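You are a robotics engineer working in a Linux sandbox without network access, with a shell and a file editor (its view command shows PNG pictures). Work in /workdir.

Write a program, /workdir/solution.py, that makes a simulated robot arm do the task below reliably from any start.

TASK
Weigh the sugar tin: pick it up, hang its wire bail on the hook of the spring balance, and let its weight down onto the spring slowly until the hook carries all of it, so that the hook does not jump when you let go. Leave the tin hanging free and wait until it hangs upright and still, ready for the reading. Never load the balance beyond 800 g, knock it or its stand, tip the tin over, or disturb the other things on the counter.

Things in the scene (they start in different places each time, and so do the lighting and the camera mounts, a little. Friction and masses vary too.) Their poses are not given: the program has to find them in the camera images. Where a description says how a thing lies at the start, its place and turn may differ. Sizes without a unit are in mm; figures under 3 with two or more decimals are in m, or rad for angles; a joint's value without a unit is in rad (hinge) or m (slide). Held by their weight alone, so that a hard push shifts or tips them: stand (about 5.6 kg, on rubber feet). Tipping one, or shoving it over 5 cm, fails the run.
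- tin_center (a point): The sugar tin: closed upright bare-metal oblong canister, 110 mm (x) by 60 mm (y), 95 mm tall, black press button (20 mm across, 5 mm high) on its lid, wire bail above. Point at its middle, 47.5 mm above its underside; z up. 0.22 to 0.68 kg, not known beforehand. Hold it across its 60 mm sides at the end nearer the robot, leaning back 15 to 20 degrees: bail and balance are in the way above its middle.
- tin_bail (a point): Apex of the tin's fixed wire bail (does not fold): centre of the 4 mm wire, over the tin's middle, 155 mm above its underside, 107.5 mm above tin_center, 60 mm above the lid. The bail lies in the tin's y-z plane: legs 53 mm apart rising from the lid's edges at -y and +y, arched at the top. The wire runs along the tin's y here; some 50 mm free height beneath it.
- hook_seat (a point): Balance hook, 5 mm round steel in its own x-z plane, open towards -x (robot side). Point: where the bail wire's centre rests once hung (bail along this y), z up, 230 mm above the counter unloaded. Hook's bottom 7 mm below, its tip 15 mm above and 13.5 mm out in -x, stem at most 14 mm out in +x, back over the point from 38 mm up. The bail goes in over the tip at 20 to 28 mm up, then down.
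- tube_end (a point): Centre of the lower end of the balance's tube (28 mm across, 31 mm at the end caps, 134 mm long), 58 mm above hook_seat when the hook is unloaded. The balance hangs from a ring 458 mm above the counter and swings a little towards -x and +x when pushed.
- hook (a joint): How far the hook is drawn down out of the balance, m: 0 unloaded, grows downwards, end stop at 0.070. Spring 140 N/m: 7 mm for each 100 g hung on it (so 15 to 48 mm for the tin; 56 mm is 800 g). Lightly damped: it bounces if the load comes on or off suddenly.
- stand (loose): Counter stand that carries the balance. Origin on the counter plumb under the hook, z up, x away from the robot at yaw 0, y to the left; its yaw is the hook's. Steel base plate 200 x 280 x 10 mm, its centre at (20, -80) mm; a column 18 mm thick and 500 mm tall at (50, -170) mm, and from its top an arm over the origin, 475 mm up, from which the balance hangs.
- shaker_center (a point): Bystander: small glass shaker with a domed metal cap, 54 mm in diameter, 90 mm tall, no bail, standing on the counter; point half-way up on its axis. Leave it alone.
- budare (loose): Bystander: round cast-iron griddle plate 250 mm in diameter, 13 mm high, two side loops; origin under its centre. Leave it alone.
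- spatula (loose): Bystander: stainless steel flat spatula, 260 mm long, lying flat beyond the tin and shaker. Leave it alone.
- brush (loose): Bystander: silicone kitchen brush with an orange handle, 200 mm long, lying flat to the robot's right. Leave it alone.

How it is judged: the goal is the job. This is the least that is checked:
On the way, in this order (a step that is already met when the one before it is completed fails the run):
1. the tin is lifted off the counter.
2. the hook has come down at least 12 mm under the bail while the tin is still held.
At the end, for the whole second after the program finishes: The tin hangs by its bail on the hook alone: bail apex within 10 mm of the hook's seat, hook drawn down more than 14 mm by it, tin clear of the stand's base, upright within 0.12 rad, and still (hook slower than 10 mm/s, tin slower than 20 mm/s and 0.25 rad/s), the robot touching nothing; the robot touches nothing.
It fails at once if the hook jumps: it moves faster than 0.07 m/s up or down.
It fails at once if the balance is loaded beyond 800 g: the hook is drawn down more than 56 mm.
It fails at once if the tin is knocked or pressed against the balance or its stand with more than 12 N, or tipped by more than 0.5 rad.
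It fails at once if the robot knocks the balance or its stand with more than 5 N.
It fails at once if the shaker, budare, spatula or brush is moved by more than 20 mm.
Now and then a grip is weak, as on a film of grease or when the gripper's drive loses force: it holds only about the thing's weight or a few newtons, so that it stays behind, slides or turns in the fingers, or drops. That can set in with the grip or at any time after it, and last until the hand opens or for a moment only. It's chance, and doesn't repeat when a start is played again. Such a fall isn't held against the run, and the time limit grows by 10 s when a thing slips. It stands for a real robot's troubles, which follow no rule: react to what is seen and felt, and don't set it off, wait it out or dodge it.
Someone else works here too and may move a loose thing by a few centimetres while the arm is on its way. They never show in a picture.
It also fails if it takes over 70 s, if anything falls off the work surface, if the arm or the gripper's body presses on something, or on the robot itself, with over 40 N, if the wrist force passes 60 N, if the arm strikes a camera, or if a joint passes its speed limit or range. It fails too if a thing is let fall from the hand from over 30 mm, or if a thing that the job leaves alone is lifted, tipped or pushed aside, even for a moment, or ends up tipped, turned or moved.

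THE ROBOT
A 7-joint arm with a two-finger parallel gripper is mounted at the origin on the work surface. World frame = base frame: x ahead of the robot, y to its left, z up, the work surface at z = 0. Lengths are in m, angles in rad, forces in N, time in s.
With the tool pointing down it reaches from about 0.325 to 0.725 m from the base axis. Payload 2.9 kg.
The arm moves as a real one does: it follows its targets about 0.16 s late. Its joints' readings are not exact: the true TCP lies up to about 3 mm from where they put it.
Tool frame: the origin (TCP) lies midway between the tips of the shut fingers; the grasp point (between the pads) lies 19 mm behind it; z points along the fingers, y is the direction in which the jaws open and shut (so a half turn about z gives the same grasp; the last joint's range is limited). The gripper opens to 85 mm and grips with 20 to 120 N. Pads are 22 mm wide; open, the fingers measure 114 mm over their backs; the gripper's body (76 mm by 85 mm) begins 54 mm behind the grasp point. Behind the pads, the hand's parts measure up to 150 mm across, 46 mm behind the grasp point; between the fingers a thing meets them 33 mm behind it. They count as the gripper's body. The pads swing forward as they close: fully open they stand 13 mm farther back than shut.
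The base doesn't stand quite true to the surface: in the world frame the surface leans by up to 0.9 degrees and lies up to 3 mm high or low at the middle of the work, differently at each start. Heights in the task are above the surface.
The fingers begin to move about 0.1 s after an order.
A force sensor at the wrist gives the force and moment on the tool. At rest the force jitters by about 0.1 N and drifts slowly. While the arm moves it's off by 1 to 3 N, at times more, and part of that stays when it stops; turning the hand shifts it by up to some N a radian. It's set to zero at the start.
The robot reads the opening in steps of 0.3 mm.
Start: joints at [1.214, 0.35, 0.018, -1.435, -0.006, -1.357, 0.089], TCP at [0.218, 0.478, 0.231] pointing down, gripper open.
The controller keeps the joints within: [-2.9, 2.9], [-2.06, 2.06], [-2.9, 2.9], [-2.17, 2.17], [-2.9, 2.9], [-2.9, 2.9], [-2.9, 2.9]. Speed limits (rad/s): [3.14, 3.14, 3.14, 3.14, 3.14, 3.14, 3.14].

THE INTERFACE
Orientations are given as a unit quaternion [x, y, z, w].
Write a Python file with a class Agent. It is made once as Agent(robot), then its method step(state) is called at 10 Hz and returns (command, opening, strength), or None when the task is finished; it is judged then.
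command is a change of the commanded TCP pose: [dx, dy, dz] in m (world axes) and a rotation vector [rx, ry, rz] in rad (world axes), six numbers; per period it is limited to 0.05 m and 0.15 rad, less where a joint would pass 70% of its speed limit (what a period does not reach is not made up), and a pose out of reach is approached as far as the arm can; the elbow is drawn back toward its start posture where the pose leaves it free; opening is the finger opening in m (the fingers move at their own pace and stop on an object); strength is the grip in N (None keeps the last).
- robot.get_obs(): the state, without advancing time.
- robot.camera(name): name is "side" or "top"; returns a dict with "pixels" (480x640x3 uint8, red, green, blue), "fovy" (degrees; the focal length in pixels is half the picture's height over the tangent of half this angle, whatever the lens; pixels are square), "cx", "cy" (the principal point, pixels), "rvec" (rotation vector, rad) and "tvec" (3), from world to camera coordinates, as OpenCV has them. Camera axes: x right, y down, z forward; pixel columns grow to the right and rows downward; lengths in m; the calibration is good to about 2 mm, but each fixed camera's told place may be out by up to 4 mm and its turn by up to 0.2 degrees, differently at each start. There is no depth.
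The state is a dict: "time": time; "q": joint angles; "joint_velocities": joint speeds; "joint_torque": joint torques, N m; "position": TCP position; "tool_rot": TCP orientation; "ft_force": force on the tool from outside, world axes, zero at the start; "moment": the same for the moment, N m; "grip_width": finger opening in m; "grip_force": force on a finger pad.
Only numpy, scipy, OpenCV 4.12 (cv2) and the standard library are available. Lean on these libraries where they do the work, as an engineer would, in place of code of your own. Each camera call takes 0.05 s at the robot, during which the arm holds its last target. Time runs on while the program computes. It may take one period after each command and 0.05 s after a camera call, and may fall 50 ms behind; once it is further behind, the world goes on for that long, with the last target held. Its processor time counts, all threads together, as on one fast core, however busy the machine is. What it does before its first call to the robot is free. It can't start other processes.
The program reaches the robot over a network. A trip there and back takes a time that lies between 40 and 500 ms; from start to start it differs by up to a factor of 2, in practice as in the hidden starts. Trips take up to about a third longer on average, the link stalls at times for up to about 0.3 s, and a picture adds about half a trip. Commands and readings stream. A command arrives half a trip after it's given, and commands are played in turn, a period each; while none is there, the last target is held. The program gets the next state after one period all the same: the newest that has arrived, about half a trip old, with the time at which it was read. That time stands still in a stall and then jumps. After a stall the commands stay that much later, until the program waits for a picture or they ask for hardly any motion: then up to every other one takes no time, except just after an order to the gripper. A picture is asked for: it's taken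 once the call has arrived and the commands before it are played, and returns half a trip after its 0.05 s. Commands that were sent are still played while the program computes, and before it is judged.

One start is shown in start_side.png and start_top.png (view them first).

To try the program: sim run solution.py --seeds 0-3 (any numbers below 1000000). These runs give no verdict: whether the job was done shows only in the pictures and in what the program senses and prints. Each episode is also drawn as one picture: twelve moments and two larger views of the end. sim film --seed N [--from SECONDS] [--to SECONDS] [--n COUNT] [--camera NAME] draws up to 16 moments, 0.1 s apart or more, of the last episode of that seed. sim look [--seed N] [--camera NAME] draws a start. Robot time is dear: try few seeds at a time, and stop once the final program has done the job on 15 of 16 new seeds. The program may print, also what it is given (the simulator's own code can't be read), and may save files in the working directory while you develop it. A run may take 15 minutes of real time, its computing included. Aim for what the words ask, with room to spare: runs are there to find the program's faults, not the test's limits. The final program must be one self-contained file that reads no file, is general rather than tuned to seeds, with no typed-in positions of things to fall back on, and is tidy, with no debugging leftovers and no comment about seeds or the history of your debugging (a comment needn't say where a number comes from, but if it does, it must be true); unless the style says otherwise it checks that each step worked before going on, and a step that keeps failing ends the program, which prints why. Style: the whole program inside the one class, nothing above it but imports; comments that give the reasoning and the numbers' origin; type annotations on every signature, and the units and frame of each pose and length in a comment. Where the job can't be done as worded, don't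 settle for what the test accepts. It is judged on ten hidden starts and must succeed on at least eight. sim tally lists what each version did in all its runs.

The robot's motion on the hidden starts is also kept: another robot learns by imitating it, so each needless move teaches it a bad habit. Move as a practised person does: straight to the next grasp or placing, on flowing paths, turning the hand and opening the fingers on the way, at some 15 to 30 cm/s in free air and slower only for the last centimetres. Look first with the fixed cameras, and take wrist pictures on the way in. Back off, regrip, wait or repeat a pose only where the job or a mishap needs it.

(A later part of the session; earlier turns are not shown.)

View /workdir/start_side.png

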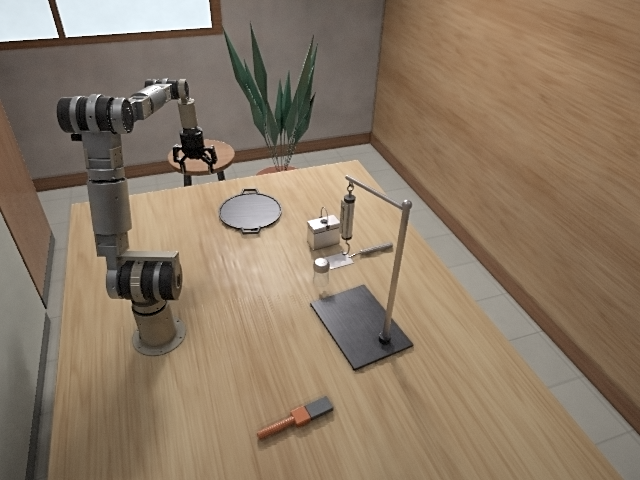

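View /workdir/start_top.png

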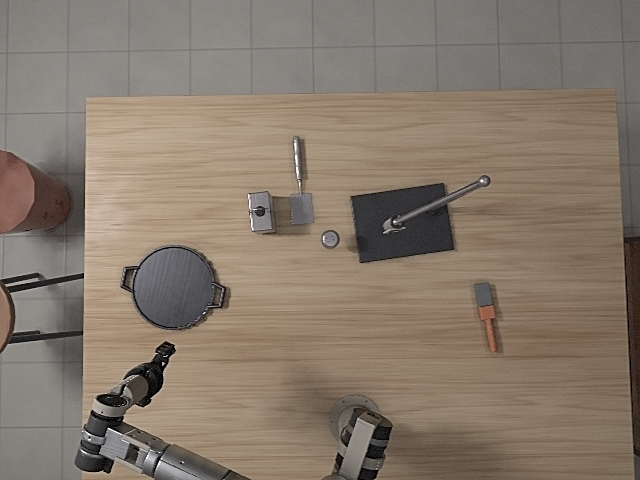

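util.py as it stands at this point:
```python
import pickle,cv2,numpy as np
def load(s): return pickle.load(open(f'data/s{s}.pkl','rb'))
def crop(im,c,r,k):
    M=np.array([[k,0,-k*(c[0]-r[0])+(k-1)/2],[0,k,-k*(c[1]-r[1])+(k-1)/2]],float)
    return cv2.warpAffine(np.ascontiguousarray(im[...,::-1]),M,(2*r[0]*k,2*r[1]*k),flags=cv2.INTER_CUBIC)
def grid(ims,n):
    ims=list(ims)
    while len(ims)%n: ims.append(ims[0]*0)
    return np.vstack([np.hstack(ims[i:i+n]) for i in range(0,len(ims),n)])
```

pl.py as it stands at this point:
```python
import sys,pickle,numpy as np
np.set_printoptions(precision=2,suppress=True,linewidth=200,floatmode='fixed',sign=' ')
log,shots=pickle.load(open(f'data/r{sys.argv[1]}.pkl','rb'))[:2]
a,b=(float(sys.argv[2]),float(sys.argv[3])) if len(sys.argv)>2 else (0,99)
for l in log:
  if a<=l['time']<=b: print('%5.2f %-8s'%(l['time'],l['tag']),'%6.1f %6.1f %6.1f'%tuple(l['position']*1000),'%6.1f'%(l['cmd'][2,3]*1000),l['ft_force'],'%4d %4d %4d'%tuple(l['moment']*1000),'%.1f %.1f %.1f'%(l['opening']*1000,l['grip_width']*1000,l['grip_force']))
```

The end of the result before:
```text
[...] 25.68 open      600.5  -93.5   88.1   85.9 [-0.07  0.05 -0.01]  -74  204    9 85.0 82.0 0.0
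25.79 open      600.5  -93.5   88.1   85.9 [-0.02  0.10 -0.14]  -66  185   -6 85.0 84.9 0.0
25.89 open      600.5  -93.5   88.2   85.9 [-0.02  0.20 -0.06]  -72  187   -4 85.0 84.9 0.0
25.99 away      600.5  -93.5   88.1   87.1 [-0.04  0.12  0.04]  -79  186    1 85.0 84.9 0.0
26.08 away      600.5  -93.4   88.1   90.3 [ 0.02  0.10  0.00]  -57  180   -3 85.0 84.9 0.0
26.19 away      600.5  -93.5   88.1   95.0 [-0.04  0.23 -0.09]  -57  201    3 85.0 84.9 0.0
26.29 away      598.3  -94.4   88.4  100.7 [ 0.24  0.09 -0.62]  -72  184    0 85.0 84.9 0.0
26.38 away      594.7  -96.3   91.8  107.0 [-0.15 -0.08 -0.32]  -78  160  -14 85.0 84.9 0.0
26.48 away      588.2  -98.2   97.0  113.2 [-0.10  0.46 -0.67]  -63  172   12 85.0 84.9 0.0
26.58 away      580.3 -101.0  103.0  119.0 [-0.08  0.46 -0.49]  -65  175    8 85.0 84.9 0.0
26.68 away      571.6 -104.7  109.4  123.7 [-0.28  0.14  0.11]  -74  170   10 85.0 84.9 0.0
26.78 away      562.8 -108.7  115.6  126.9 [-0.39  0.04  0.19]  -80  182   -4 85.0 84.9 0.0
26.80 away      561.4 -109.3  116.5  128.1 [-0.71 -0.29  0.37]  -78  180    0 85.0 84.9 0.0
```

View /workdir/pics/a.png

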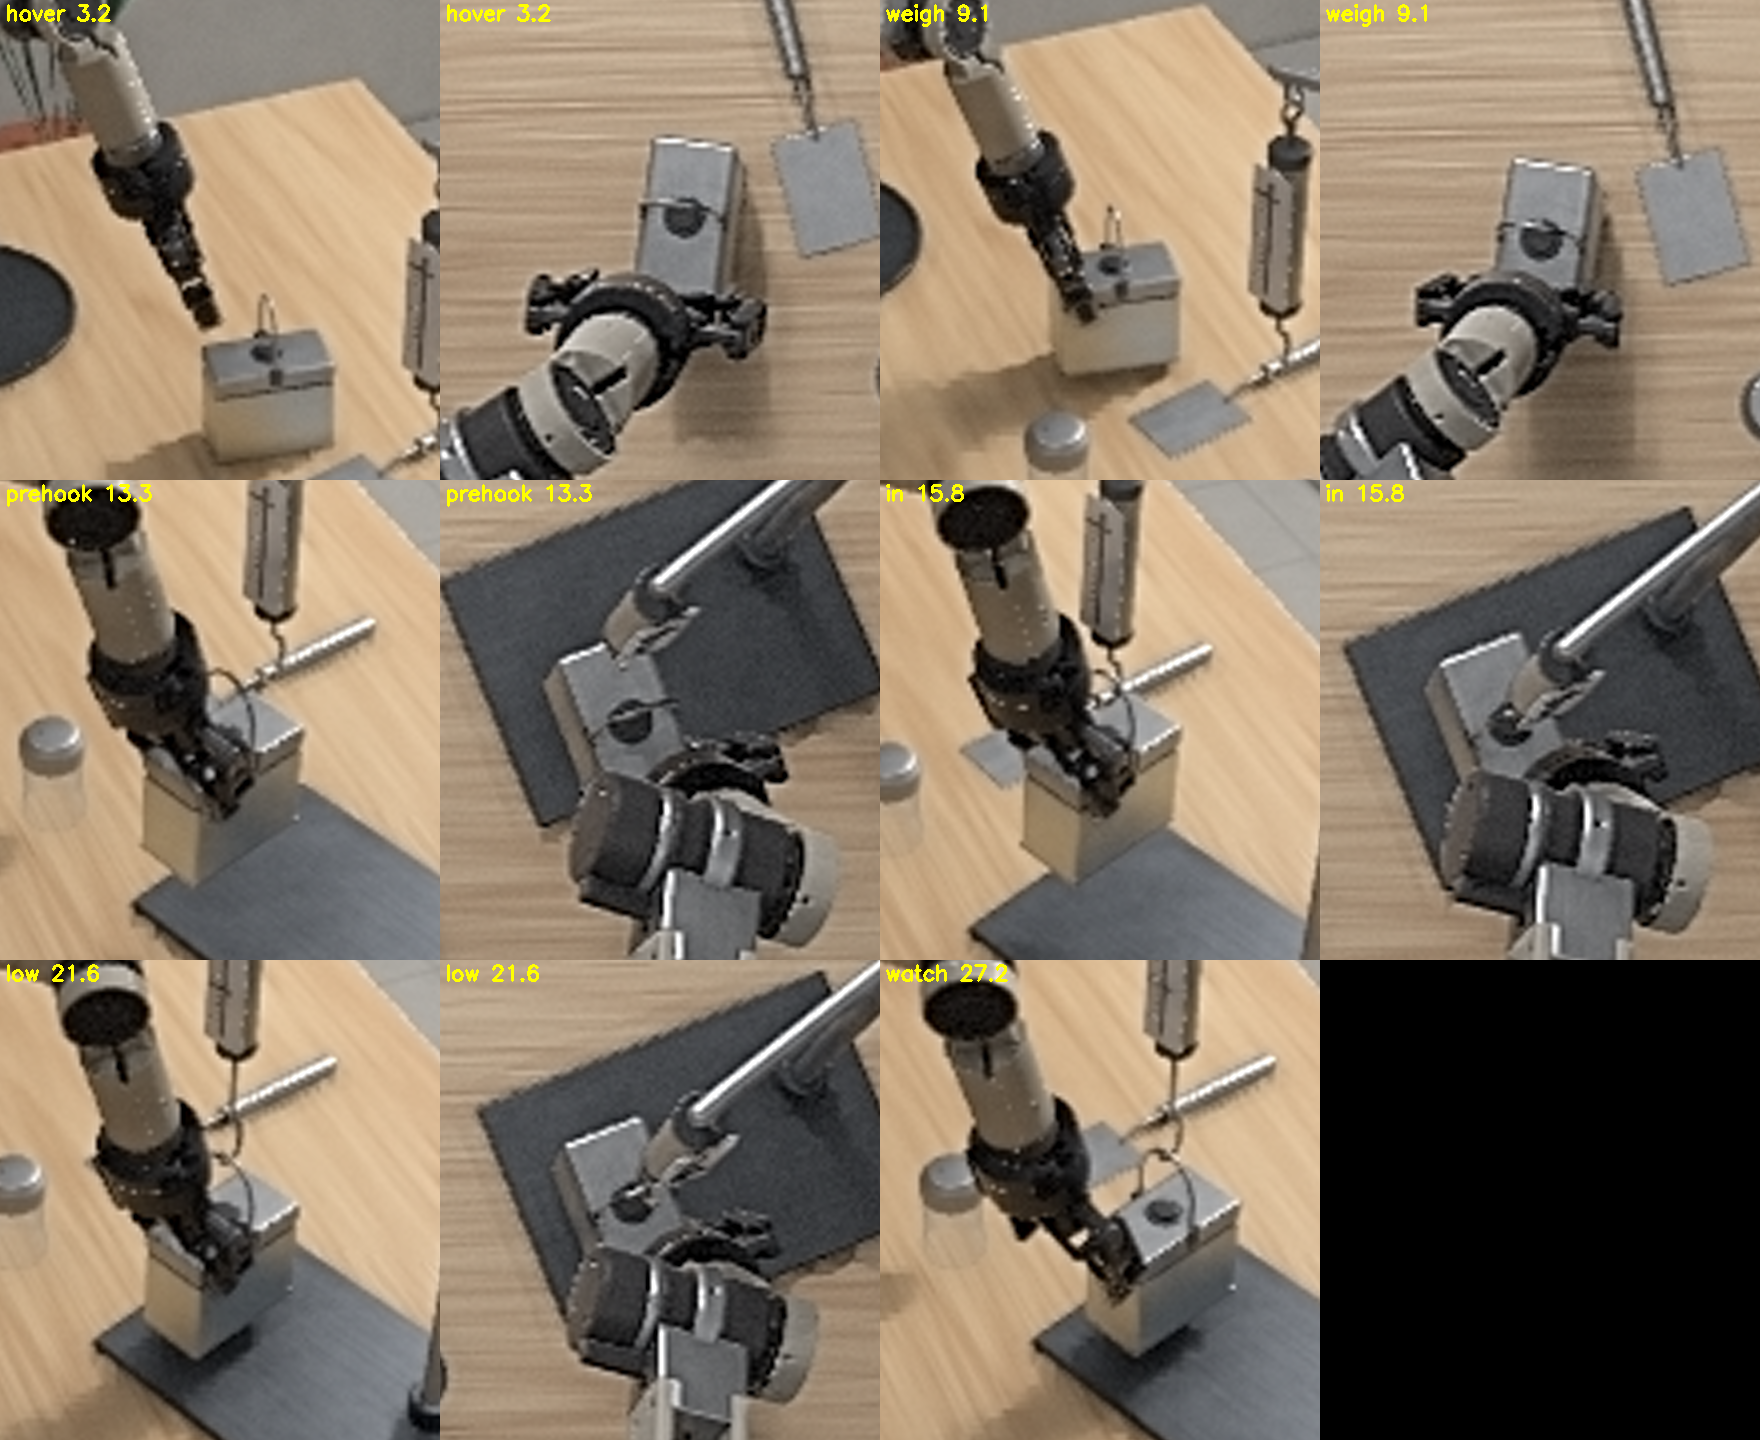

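```bash
cd /workdir; cat > sw.py <<'E'
from util import *
import sys,vis
np.set_printoptions(precision=2,suppress=True,linewidth=200,floatmode='fixed',sign=' ')
for sd in sys.argv[1:]:
    log,shots=pickle.load(open(f'data/r{sd}.pkl','rb'))[:2]
    w=[s for s in shots if s['tag']=='watch']; a=vis.Agent(None); a.scene=w[0]['scene'].copy(); a.take_in('side',w[0]['side'])
    dz=[l for l in log if l['tag']=='low'][-1]['position'][2]-[l for l in log if l['tag']=='in'][-1]['position'][2]
    P=a.camera_pose('side',a.scene)@a.body_pose('stand',a.scene)
    pts=a.project('side',a.apply(P,np.array([[.055,-.03,.095],[0,-.03,.09],[.055,-.03,0],[-.055,-.03,0]])+[0,0,.101+dz])).astype(np.float32)
    g0=cv2.cvtColor(w[0]['side']['pixels'],cv2.COLOR_RGB2GRAY); print(sd)
    for s in w[:26]:
        q,_,_=cv2.calcOpticalFlowPyrLK(g0,cv2.cvtColor(s['side']['pixels'],cv2.COLOR_RGB2GRAY),pts,None,winSize=(11,11),maxLevel=1)
        print('%.2f'%s['st']['time'],(q-pts).ravel())
E
python3 sw.py 1 2 3; python3 pl.py 2 19.5 25.5 | cut -c1-110 | awk 'NR%3==0'; python3 pl.py 3 19.5 25.5 | cut -c1-110| awk 'NR%3==0'
```

```text
1
27.24 [ 0.00  0.00  0.00  0.00  0.00  0.00  0.00  0.00]
27.36 [-0.00  0.00  0.00 -0.00 -0.02  0.00 -0.00  0.01]
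27.50 [ 0.01  0.00  0.02 -0.01 -0.00 -0.04  0.00 -0.03]
27.61 [ 0.00  0.00  0.02 -0.01 -0.02  0.01 -0.02 -0.03]
27.73 [ 0.00 -0.00  0.01  0.01 -0.01 -0.00 -0.01 -0.01]
27.86 [ 0.01 -0.01 -0.00 -0.01 -0.01 -0.03 -0.00  0.00]
27.98 [-0.00  0.00  0.00  0.00 -0.03 -0.00  0.00  0.01]
28.10 [-0.01  0.00  0.00  0.00  0.01  0.01  0.01 -0.02]
28.22 [ 0.00 -0.00  0.02 -0.01 -0.03 -0.01  0.03 -0.01]
28.33 [-0.00  0.00  0.01 -0.00 -0.02  0.00 -0.01 -0.01]
28.52 [ 0.00 -0.00  0.02  0.00  0.00 -0.04 -0.01  0.03]
28.62 [ 0.00 -0.00  0.00  0.00 -0.00 -0.03  0.01  0.02]
28.74 [-0.00 -0.00  0.01  0.00 -0.04 -0.02  0.02 -0.00]
28.88 [ 0.02 -0.01  0.00  0.01 -0.03 -0.00  0.02 -0.01]
28.99 [-0.00  0.00  0.01 -0.01 -0.03  0.00 -0.00 -0.01]
29.12 [-0.00 -0.00  0.01 -0.00 -0.03 -0.01 -0.01 -0.01]
29.23 [ 0.01 -0.00  0.01  0.00 -0.05 -0.02  0.00 -0.02]
29.36 [-0.01  0.00  0.02  0.00 -0.02 -0.01  0.03 -0.02]
29.48 [-0.00 -0.00  0.01 -0.01  0.02  0.00  0.01  0.01]
29.60 [-0.00  0.00  0.01  0.00 -0.04 -0.01  0.01  0.01]
29.72 [ 0.02 -0.01 -0.00  0.01  0.01 -0.02  0.00 -0.01]
29.84 [ 0.00 -0.01  0.01  0.00 -0.05  0.00  0.02 -0.01]
29.95 [-0.00 -0.01  0.01 -0.00 -0.05 -0.03  0.00 -0.02]
30.08 [-0.00 -0.01  0.01 -0.01 -0.04  0.03 -0.00 -0.03]
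30.20 [ 0.01 -0.00  0.01  0.00 -0.06 -0.00 -0.02 -0.02]
30.31 [-0.01 -0.01  0.00  0.00  0.00 -0.05  0.02 -0.01]
2
27.19 [ 0.00  0.00  0.00  0.00  0.00  0.00  0.00  0.00]
27.31 [-0.02 -0.00  0.04  0.00  0.11 -0.06 -0.02 -0.02]
27.43 [ 0.01  0.11  0.20 -0.03  0.12  0.14 -0.21  0.04]
27.53 [ 0.00  0.11  0.19 -0.05  0.08  0.16 -0.16  0.11]
27.65 [ 0.01  0.11  0.22 -0.05 -0.01  0.13 -0.17  0.10]
27.77 [ 0.00  0.10  0.24 -0.05  0.14  0.23 -0.21  0.09]
27.88 [ 0.02  0.11  0.22 -0.05  0.00  0.13 -0.22  0.09]
27.99 [ 0.00  0.11  0.23 -0.05  0.01  0.20 -0.18  0.12]
28.12 [ 0.01  0.11  0.19 -0.06  0.04  0.22 -0.20  0.07]
28.23 [ 0.00  0.11  0.21 -0.05  0.10  0.25 -0.20  0.10]
28.34 [ 0.02  0.12  0.19 -0.05 -0.14  0.13 -0.20  0.08]
28.48 [ 0.01  0.11  0.19 -0.05  0.06  0.17 -0.20  0.10]
28.58 [ 0.01  0.10  0.21 -0.05  0.15  0.16 -0.24  0.10]
28.70 [ 0.01  0.11  0.21 -0.04 -0.09  0.17 -0.24  0.07]
28.82 [ 0.02  0.12  0.18 -0.05  0.12  0.10 -0.21  0.07]
28.93 [ 0.01  0.10  0.18 -0.05  0.15  0.15 -0.21  0.10]
29.04 [ 0.02  0.11  0.21 -0.06  0.06  0.10 -0.20  0.08]
29.15 [ 0.03  0.11  0.21 -0.05  0.11  0.12 -0.20  0.07]
29.27 [ 0.00  0.11  0.21 -0.05  0.08  0.12 -0.21  0.07]
29.38 [ 0.01  0.10  0.21 -0.06 -0.15  0.17 -0.22  0.08]
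29.49 [ 0.00  0.12  0.22 -0.06  0.11  0.11 -0.21  0.07]
29.61 [ 0.02  0.11  0.22 -0.06 -0.10  0.06 -0.23  0.08]
29.72 [ 0.01  0.12  0.20 -0.06 -0.04  0.13 -0.21  0.09]
29.83 [ 0.01  0.11  0.19 -0.05  0.05  0.14 -0.21  0.10]
29.95 [ 0.01  0.10  0.21 -0.05 -0.05  0.11 -0.19  0.09]
30.06 [ 0.01  0.11  0.20 -0.06  0.07  0.21 -0.21  0.13]
3
27.53 [ 0.00  0.00  0.00  0.00  0.00  0.00  0.00  0.00]
27.68 [ 0.00 -0.00 -0.00  0.00  0.06  0.08  0.02  0.07]
27.81 [ 0.01 -0.01 -0.02  0.01 -0.16  0.02  0.04  0.08]
27.95 [ 0.01 -0.00 -0.03  0.01 -0.05  0.08  0.03  0.03]
28.08 [ 0.00  0.01 -0.00 -0.00  0.13  0.06  0.06  0.06]
28.21 [ 0.00  0.00  0.00 -0.00 -0.02  0.00  0.05  0.03]
28.34 [ 0.00  0.01  0.01 -0.00  0.13  0.17  0.06  0.03]
28.48 [ 0.01 -0.00 -0.01  0.02  0.22 -0.01  0.03  0.09]
28.62 [ 0.00 -0.01 -0.03 -0.01  0.12  0.20  0.04  0.11]
28.76 [-0.00 -0.01 -0.02  0.01  0.12  0.24  0.07  0.05]
28.90 [ 0.01 -0.02 -0.02  0.01 -0.12 -0.01  0.05  0.05]
29.03 [ 0.02 -0.03 -0.00 -0.01  0.03  0.02  0.07  0.01]
29.17 [ 0.01 -0.01 -0.02  0.01 -0.21 -0.03  0.06  0.03]
29.31 [ 0.01  0.00 -0.01  0.00  0.12 -0.05  0.07 -0.00]
29.45 [ 0.00 -0.01 -0.03 -0.00  0.21  0.07  0.03  0.05]
29.58 [ 0.00  0.01 -0.04  0.01 -0.04  0.02  0.05  0.04]
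29.68 [ 0.02 -0.03 -0.01  0.01  0.24  0.12  0.06  0.07]
29.85 [ 0.00 -0.01 -0.01  0.01  0.20  0.00  0.04  0.06]
29.99 [ 0.00  0.02 -0.00  0.01  0.09  0.09  0.01 -0.01]
30.12 [ 0.01  0.00 -0.01  0.00 -0.02 -0.01  0.04  0.05]
30.26 [ 0.01 -0.00 -0.01  0.01  0.03  0.01  0.02  0.07]
30.38 [-0.00 -0.00 -0.00  0.00 -0.18  0.13  0.01  0.04]
30.53 [ 0.01  0.00 -0.02  0.01 -0.14  0.19  0.06  0.08]
30.67 [ 0.01  0.00  0.00  0.02  0.10  0.02  0.04  0.08]
30.80 [ 0.00  0.01 -0.02  0.00 -0.04  0.29  0.03  0.03]
30.98 [-0.01 -0.01 -0.01  0.00 -0.09  0.06 -0.05  0.11]
19.77 low       642.0 -172.7   85.8   81.1 [-0.05 -0.62 -0.25]  -11  245  -34 50.0 59.1 90.5
20.07 low       642.0 -172.6   84.2   81.1 [-0.11 -0.66 -0.19]  -11  239  -40 50.0 59.1 90.5
20.38 low       641.9 -172.6   84.0   81.1 [-0.21 -0.84 -0.43]  -44  219  -49 50.0 59.1 90.6
20.68 low       641.9 -172.6   83.8   81.1 [-0.24 -0.78 -0.33]  -46  231  -65 50.0 59.1 90.6
20.97 low       641.9 -172.6   83.7   81.1 [-0.18 -0.98 -0.18]  -31  229  -65 50.0 59.1 90.6
21.27 ease      641.8 -172.6   83.6   81.1 [-0.26 -0.72 -0.23]  -39  204  -55 59.1 59.1 90.6
21.84 ease      641.8 -172.6   83.5   81.1 [-0.14 -0.92 -0.20]  -31  215  -73 59.7 59.4 61.2
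22.15 ease      641.8 -172.6   83.4   81.1 [-0.16 -0.88 -0.13]  -29  221  -44 60.1 60.0 27.6
22.45 ease      641.7 -172.6   83.3   81.1 [-0.08 -0.76 -0.13]  -19  215  -57 60.2 60.3 16.7
22.75 ease      641.7 -172.5   83.2   81.1 [-0.09 -0.78 -0.17]  -39  202  -34 60.3 60.3 13.0
23.05 ease      641.9 -172.5   83.2   81.1 [-0.27 -0.84 -0.10]  -38  223  -42 60.4 60.3 9.5
23.35 ease      641.9 -172.5   83.2   81.1 [-0.18 -0.92 -0.11]  -39  231  -55 60.5 60.3 6.4
23.65 ease      642.1 -172.6   84.0   81.1 [-0.23 -0.93 -0.02]  -35  230  -40 60.6 60.6 3.7
23.95 ease      641.8 -172.5   83.8   81.1 [-0.36 -0.98  0.18]  -42  228  -53 60.6 60.6 1.6
24.24 ease      641.8 -172.3   83.7   81.1 [-0.20 -0.68  0.26]  -15  205  -15 61.0 60.6 0.4
24.55 ease      642.0 -171.7   83.7   81.1 [-0.10 -0.59  0.28]    2  210   -2 61.9 61.2 0.0
24.84 ease      642.0 -171.8   83.7   81.1 [-0.31 -0.24  0.24]   17  202   -9 62.8 62.1 0.0
25.06 ease      641.9 -172.5   84.1   81.1 [-0.09 -0.43  0.18]   22  199    6 63.7 62.7 0.0
25.45 open      641.9 -172.7   84.1   81.1 [-0.12 -0.31  0.00]    7  210   18 85.0 63.6 0.0
19.71 lower     579.6 -120.0  102.9   93.6 [-0.17  1.14 -0.14]   97  282  108 50.0 59.1 90.3
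20.01 lower     579.6 -120.1   99.6   92.0 [-0.25  1.68  0.52]   97  239  120 50.0 59.1 90.3
20.30 low       579.6 -120.1   97.8   91.9 [-0.55  1.49  0.50]  107  212  129 50.0 59.1 90.3
20.60 low       579.5 -120.0   97.5   91.9 [-0.52  1.27  0.56]  103  218  113 50.0 59.1 90.3
20.91 low       579.5 -120.0   97.4   91.9 [-0.45  1.14  0.51]   82  212   86 50.0 59.1 90.3
21.21 low       579.4 -119.9   97.3   91.9 [-0.28  1.02  0.51]   78  208   78 50.0 59.1 90.3
21.51 low       579.5 -119.8   97.2   91.9 [-0.41  0.92  0.63]   58  205   72 50.0 59.1 90.3
22.09 ease      579.4 -119.9   97.2   91.9 [-0.40  0.83  0.63]   69  206   55 59.3 59.1 90.3
22.38 ease      579.4 -120.0   97.1   91.9 [-0.42  1.26  0.77]   88  197   92 59.9 59.7 41.2
22.69 ease      579.5 -120.0   97.1   91.9 [-0.39  1.42  0.77]  111  219  111 60.1 60.0 10.5
22.98 ease      579.6 -120.0   97.1   91.9 [-0.13  1.58  0.71]  114  189  123 60.2 60.3 7.7
23.29 ease      579.6 -120.0   97.1   91.9 [-0.32  1.81  0.69]  138  208  145 60.3 60.3 4.4
23.58 ease      579.5 -120.7   97.1   91.9 [ 0.18 -0.00  0.40]  -31  202  -15 60.4 60.3 0.1
23.89 ease      579.3 -120.8   97.0   91.9 [ 0.21  0.65  0.69]    4  203    5 60.5 60.3 0.0
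24.18 ease      579.2 -120.4   96.8   91.9 [-0.10  0.31  0.46]    0  198   -1 60.6 60.6 0.0
24.49 ease      579.2 -120.3   96.8   91.9 [-0.17  0.38  0.62]    5  219    1 60.7 60.6 0.0
24.79 ease      579.2 -120.3   96.8   91.9 [-0.26  0.29  0.57]  -17  197   10 61.3 60.6 0.0
25.09 ease      579.4 -120.0   97.3   91.9 [-0.11  0.43  0.54]   -3  211  -13 62.2 61.5 0.0
25.39 ease      579.4 -120.0   97.4   91.9 [-0.16  0.51  0.52]  -20  209   19 63.1 62.4 0.0
```

```bash
cd /workdir; python3 - <<'E'
import pickle,numpy as np
from scipy.spatial.transform import Rotation as R
np.set_printoptions(precision=1,suppress=True,linewidth=200,floatmode='fixed',sign=' ')
for s in range(4):
    log,shots=pickle.load(open(f'data/r{s}.pkl','rb'))
    print(s,'nominal-start',(np.array([.218,.478,.231])-log[0]['position'])*1000,(log[0]['q']-[1.214, 0.35, 0.018, -1.435, -0.006, -1.357, 0.089])*1000)
    def e(st,c): return (st['position']-c[:3,3])*1000,(R.from_quat(st['tool_rot'])*R.from_matrix(c[:3,:3]).inv()).as_rotvec()*1000
    c=[l for l in log if l['tag']=='approach'][-1]['cmd']; print('  hover',*e(shots[1]['st'],c))
    for t in('pre','weigh','prehook','in','low','open'):
        L=[l for l in log if l['tag']==t]; l=L[-1]; print('  ',t,*e(l,l['cmd']),np.mean([x['ft_force'] for x in L[-4:]],0).round(2).tolist())
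E
```

```text
0 nominal-start [ 2.4 -1.2  2.8] [-2.2  4.7  4.3  0.2  4.9  1.3  1.9]
  hover [ 2.4 -2.6  4.1] [-4.4 -5.1 -2.1]
   pre [ 2.1 -1.5  3.0] [-5.0 -5.2 -1.0] [0.08, -0.16, 0.08]
   weigh [ 2.3 -2.1  3.3] [-5.7 -5.8 -2.0] [0.18, -0.48, -0.59]
   prehook [ 3.1  0.1  2.9] [-7.1 -1.7  2.6] [0.23, -0.22, 0.17]
   in [ 2.2 -1.5  2.4] [-6.5  0.3 -0.8] [0.23, -0.43, 0.07]
   low [ 2.0 -1.5  2.1] [-6.7 -0.5 -0.9] [0.48, -0.24, 0.2]
   open [ 2.0 -1.4  2.9] [-6.8 -1.7 -1.1] [0.41, -0.29, 0.14]
1 nominal-start [ 4.8  0.3  2.5] [ 4.0 -0.2  4.3 -6.3  0.1  1.2  1.8]
  hover [ 5.6 -3.7  5.1] [  1.0  -6.5 -11.7]
   pre [ 4.0 -0.5  0.1] [-2.7 -1.8 -6.6] [-0.39, 0.32, 0.23]
   weigh [ 5.0  0.2  3.1] [ 0.3 -6.1 -6.6] [-0.53, 0.14, -5.34]
   prehook [ 4.5  0.4  2.8] [ 3.7 -4.9 -7.3] [-0.32, 0.22, -5.22]
   in [ 4.9  0.1  2.7] [ 2.6 -4.3 -6.4] [-0.33, 0.01, -5.53]
   low [ 4.6 -0.1  2.7] [ 2.8 -4.7 -7.0] [0.45, -2.09, 0.22]
   open [ 4.1 -0.1  2.3] [ 2.3 -3.4 -6.4] [-0.06, 0.14, -0.04]
2 nominal-start [ 0.3 -0.6  2.6] [-3.4  4.7  4.2  0.2 -0.2  1.4  1.7]
  hover [ 2.0 -3.1  4.6] [ 0.9 -3.3 -4.8]
   pre [-0.3 -0.8  2.5] [-0.4 -2.1 -1.3] [-0.08, -0.22, 0.1]
   weigh [ 0.1 -0.8  2.9] [-1.4 -3.4  0.4] [0.01, -0.24, -6.3]
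   prehook [-0.0  0.6  2.6] [-3.3 -2.3  7.4] [0.11, 0.14, -6.19]
   in [ 0.6 -0.9  1.3] [-1.4 -0.3  0.5] [-0.25, 0.09, -6.22]
   low [ 0.0 -1.0  2.5] [-1.9 -2.8  0.2] [-0.19, -0.82, -0.2]
   open [ 0.2 -0.7  3.0] [-1.9 -3.6  0.6] [-0.24, -0.37, 0.11]
3 nominal-start [ 0.8  2.2  5.2] [-4.4  4.9  4.2 -6.5  0.2  1.5  2.0]
  hover [ 2.2 -2.6  7.6] [ -3.5 -10.9  -5.6]
   pre [ 0.1  1.4  3.5] [-8.3 -6.5  1.8] [-0.27, 0.13, 0.29]
   weigh [ 1.0  2.1  5.8] [-5.0 -9.7  1.8] [-0.21, -0.1, -4.68]
   prehook [ 0.4  2.7  5.5] [  2.5 -11.2   0.1] [-0.14, 0.1, -4.52]
   in [ 1.0  1.7  5.2] [-0.7 -9.8  2.5] [-0.03, 0.05, -4.31]
   low [ 0.5  2.1  5.3] [  0.9 -10.4   0.8] [-0.43, 0.85, 0.65]
   open [ 0.5  1.9  5.5] [ -0.6 -10.6   1.9] [-0.24, 0.51, 0.44]
```

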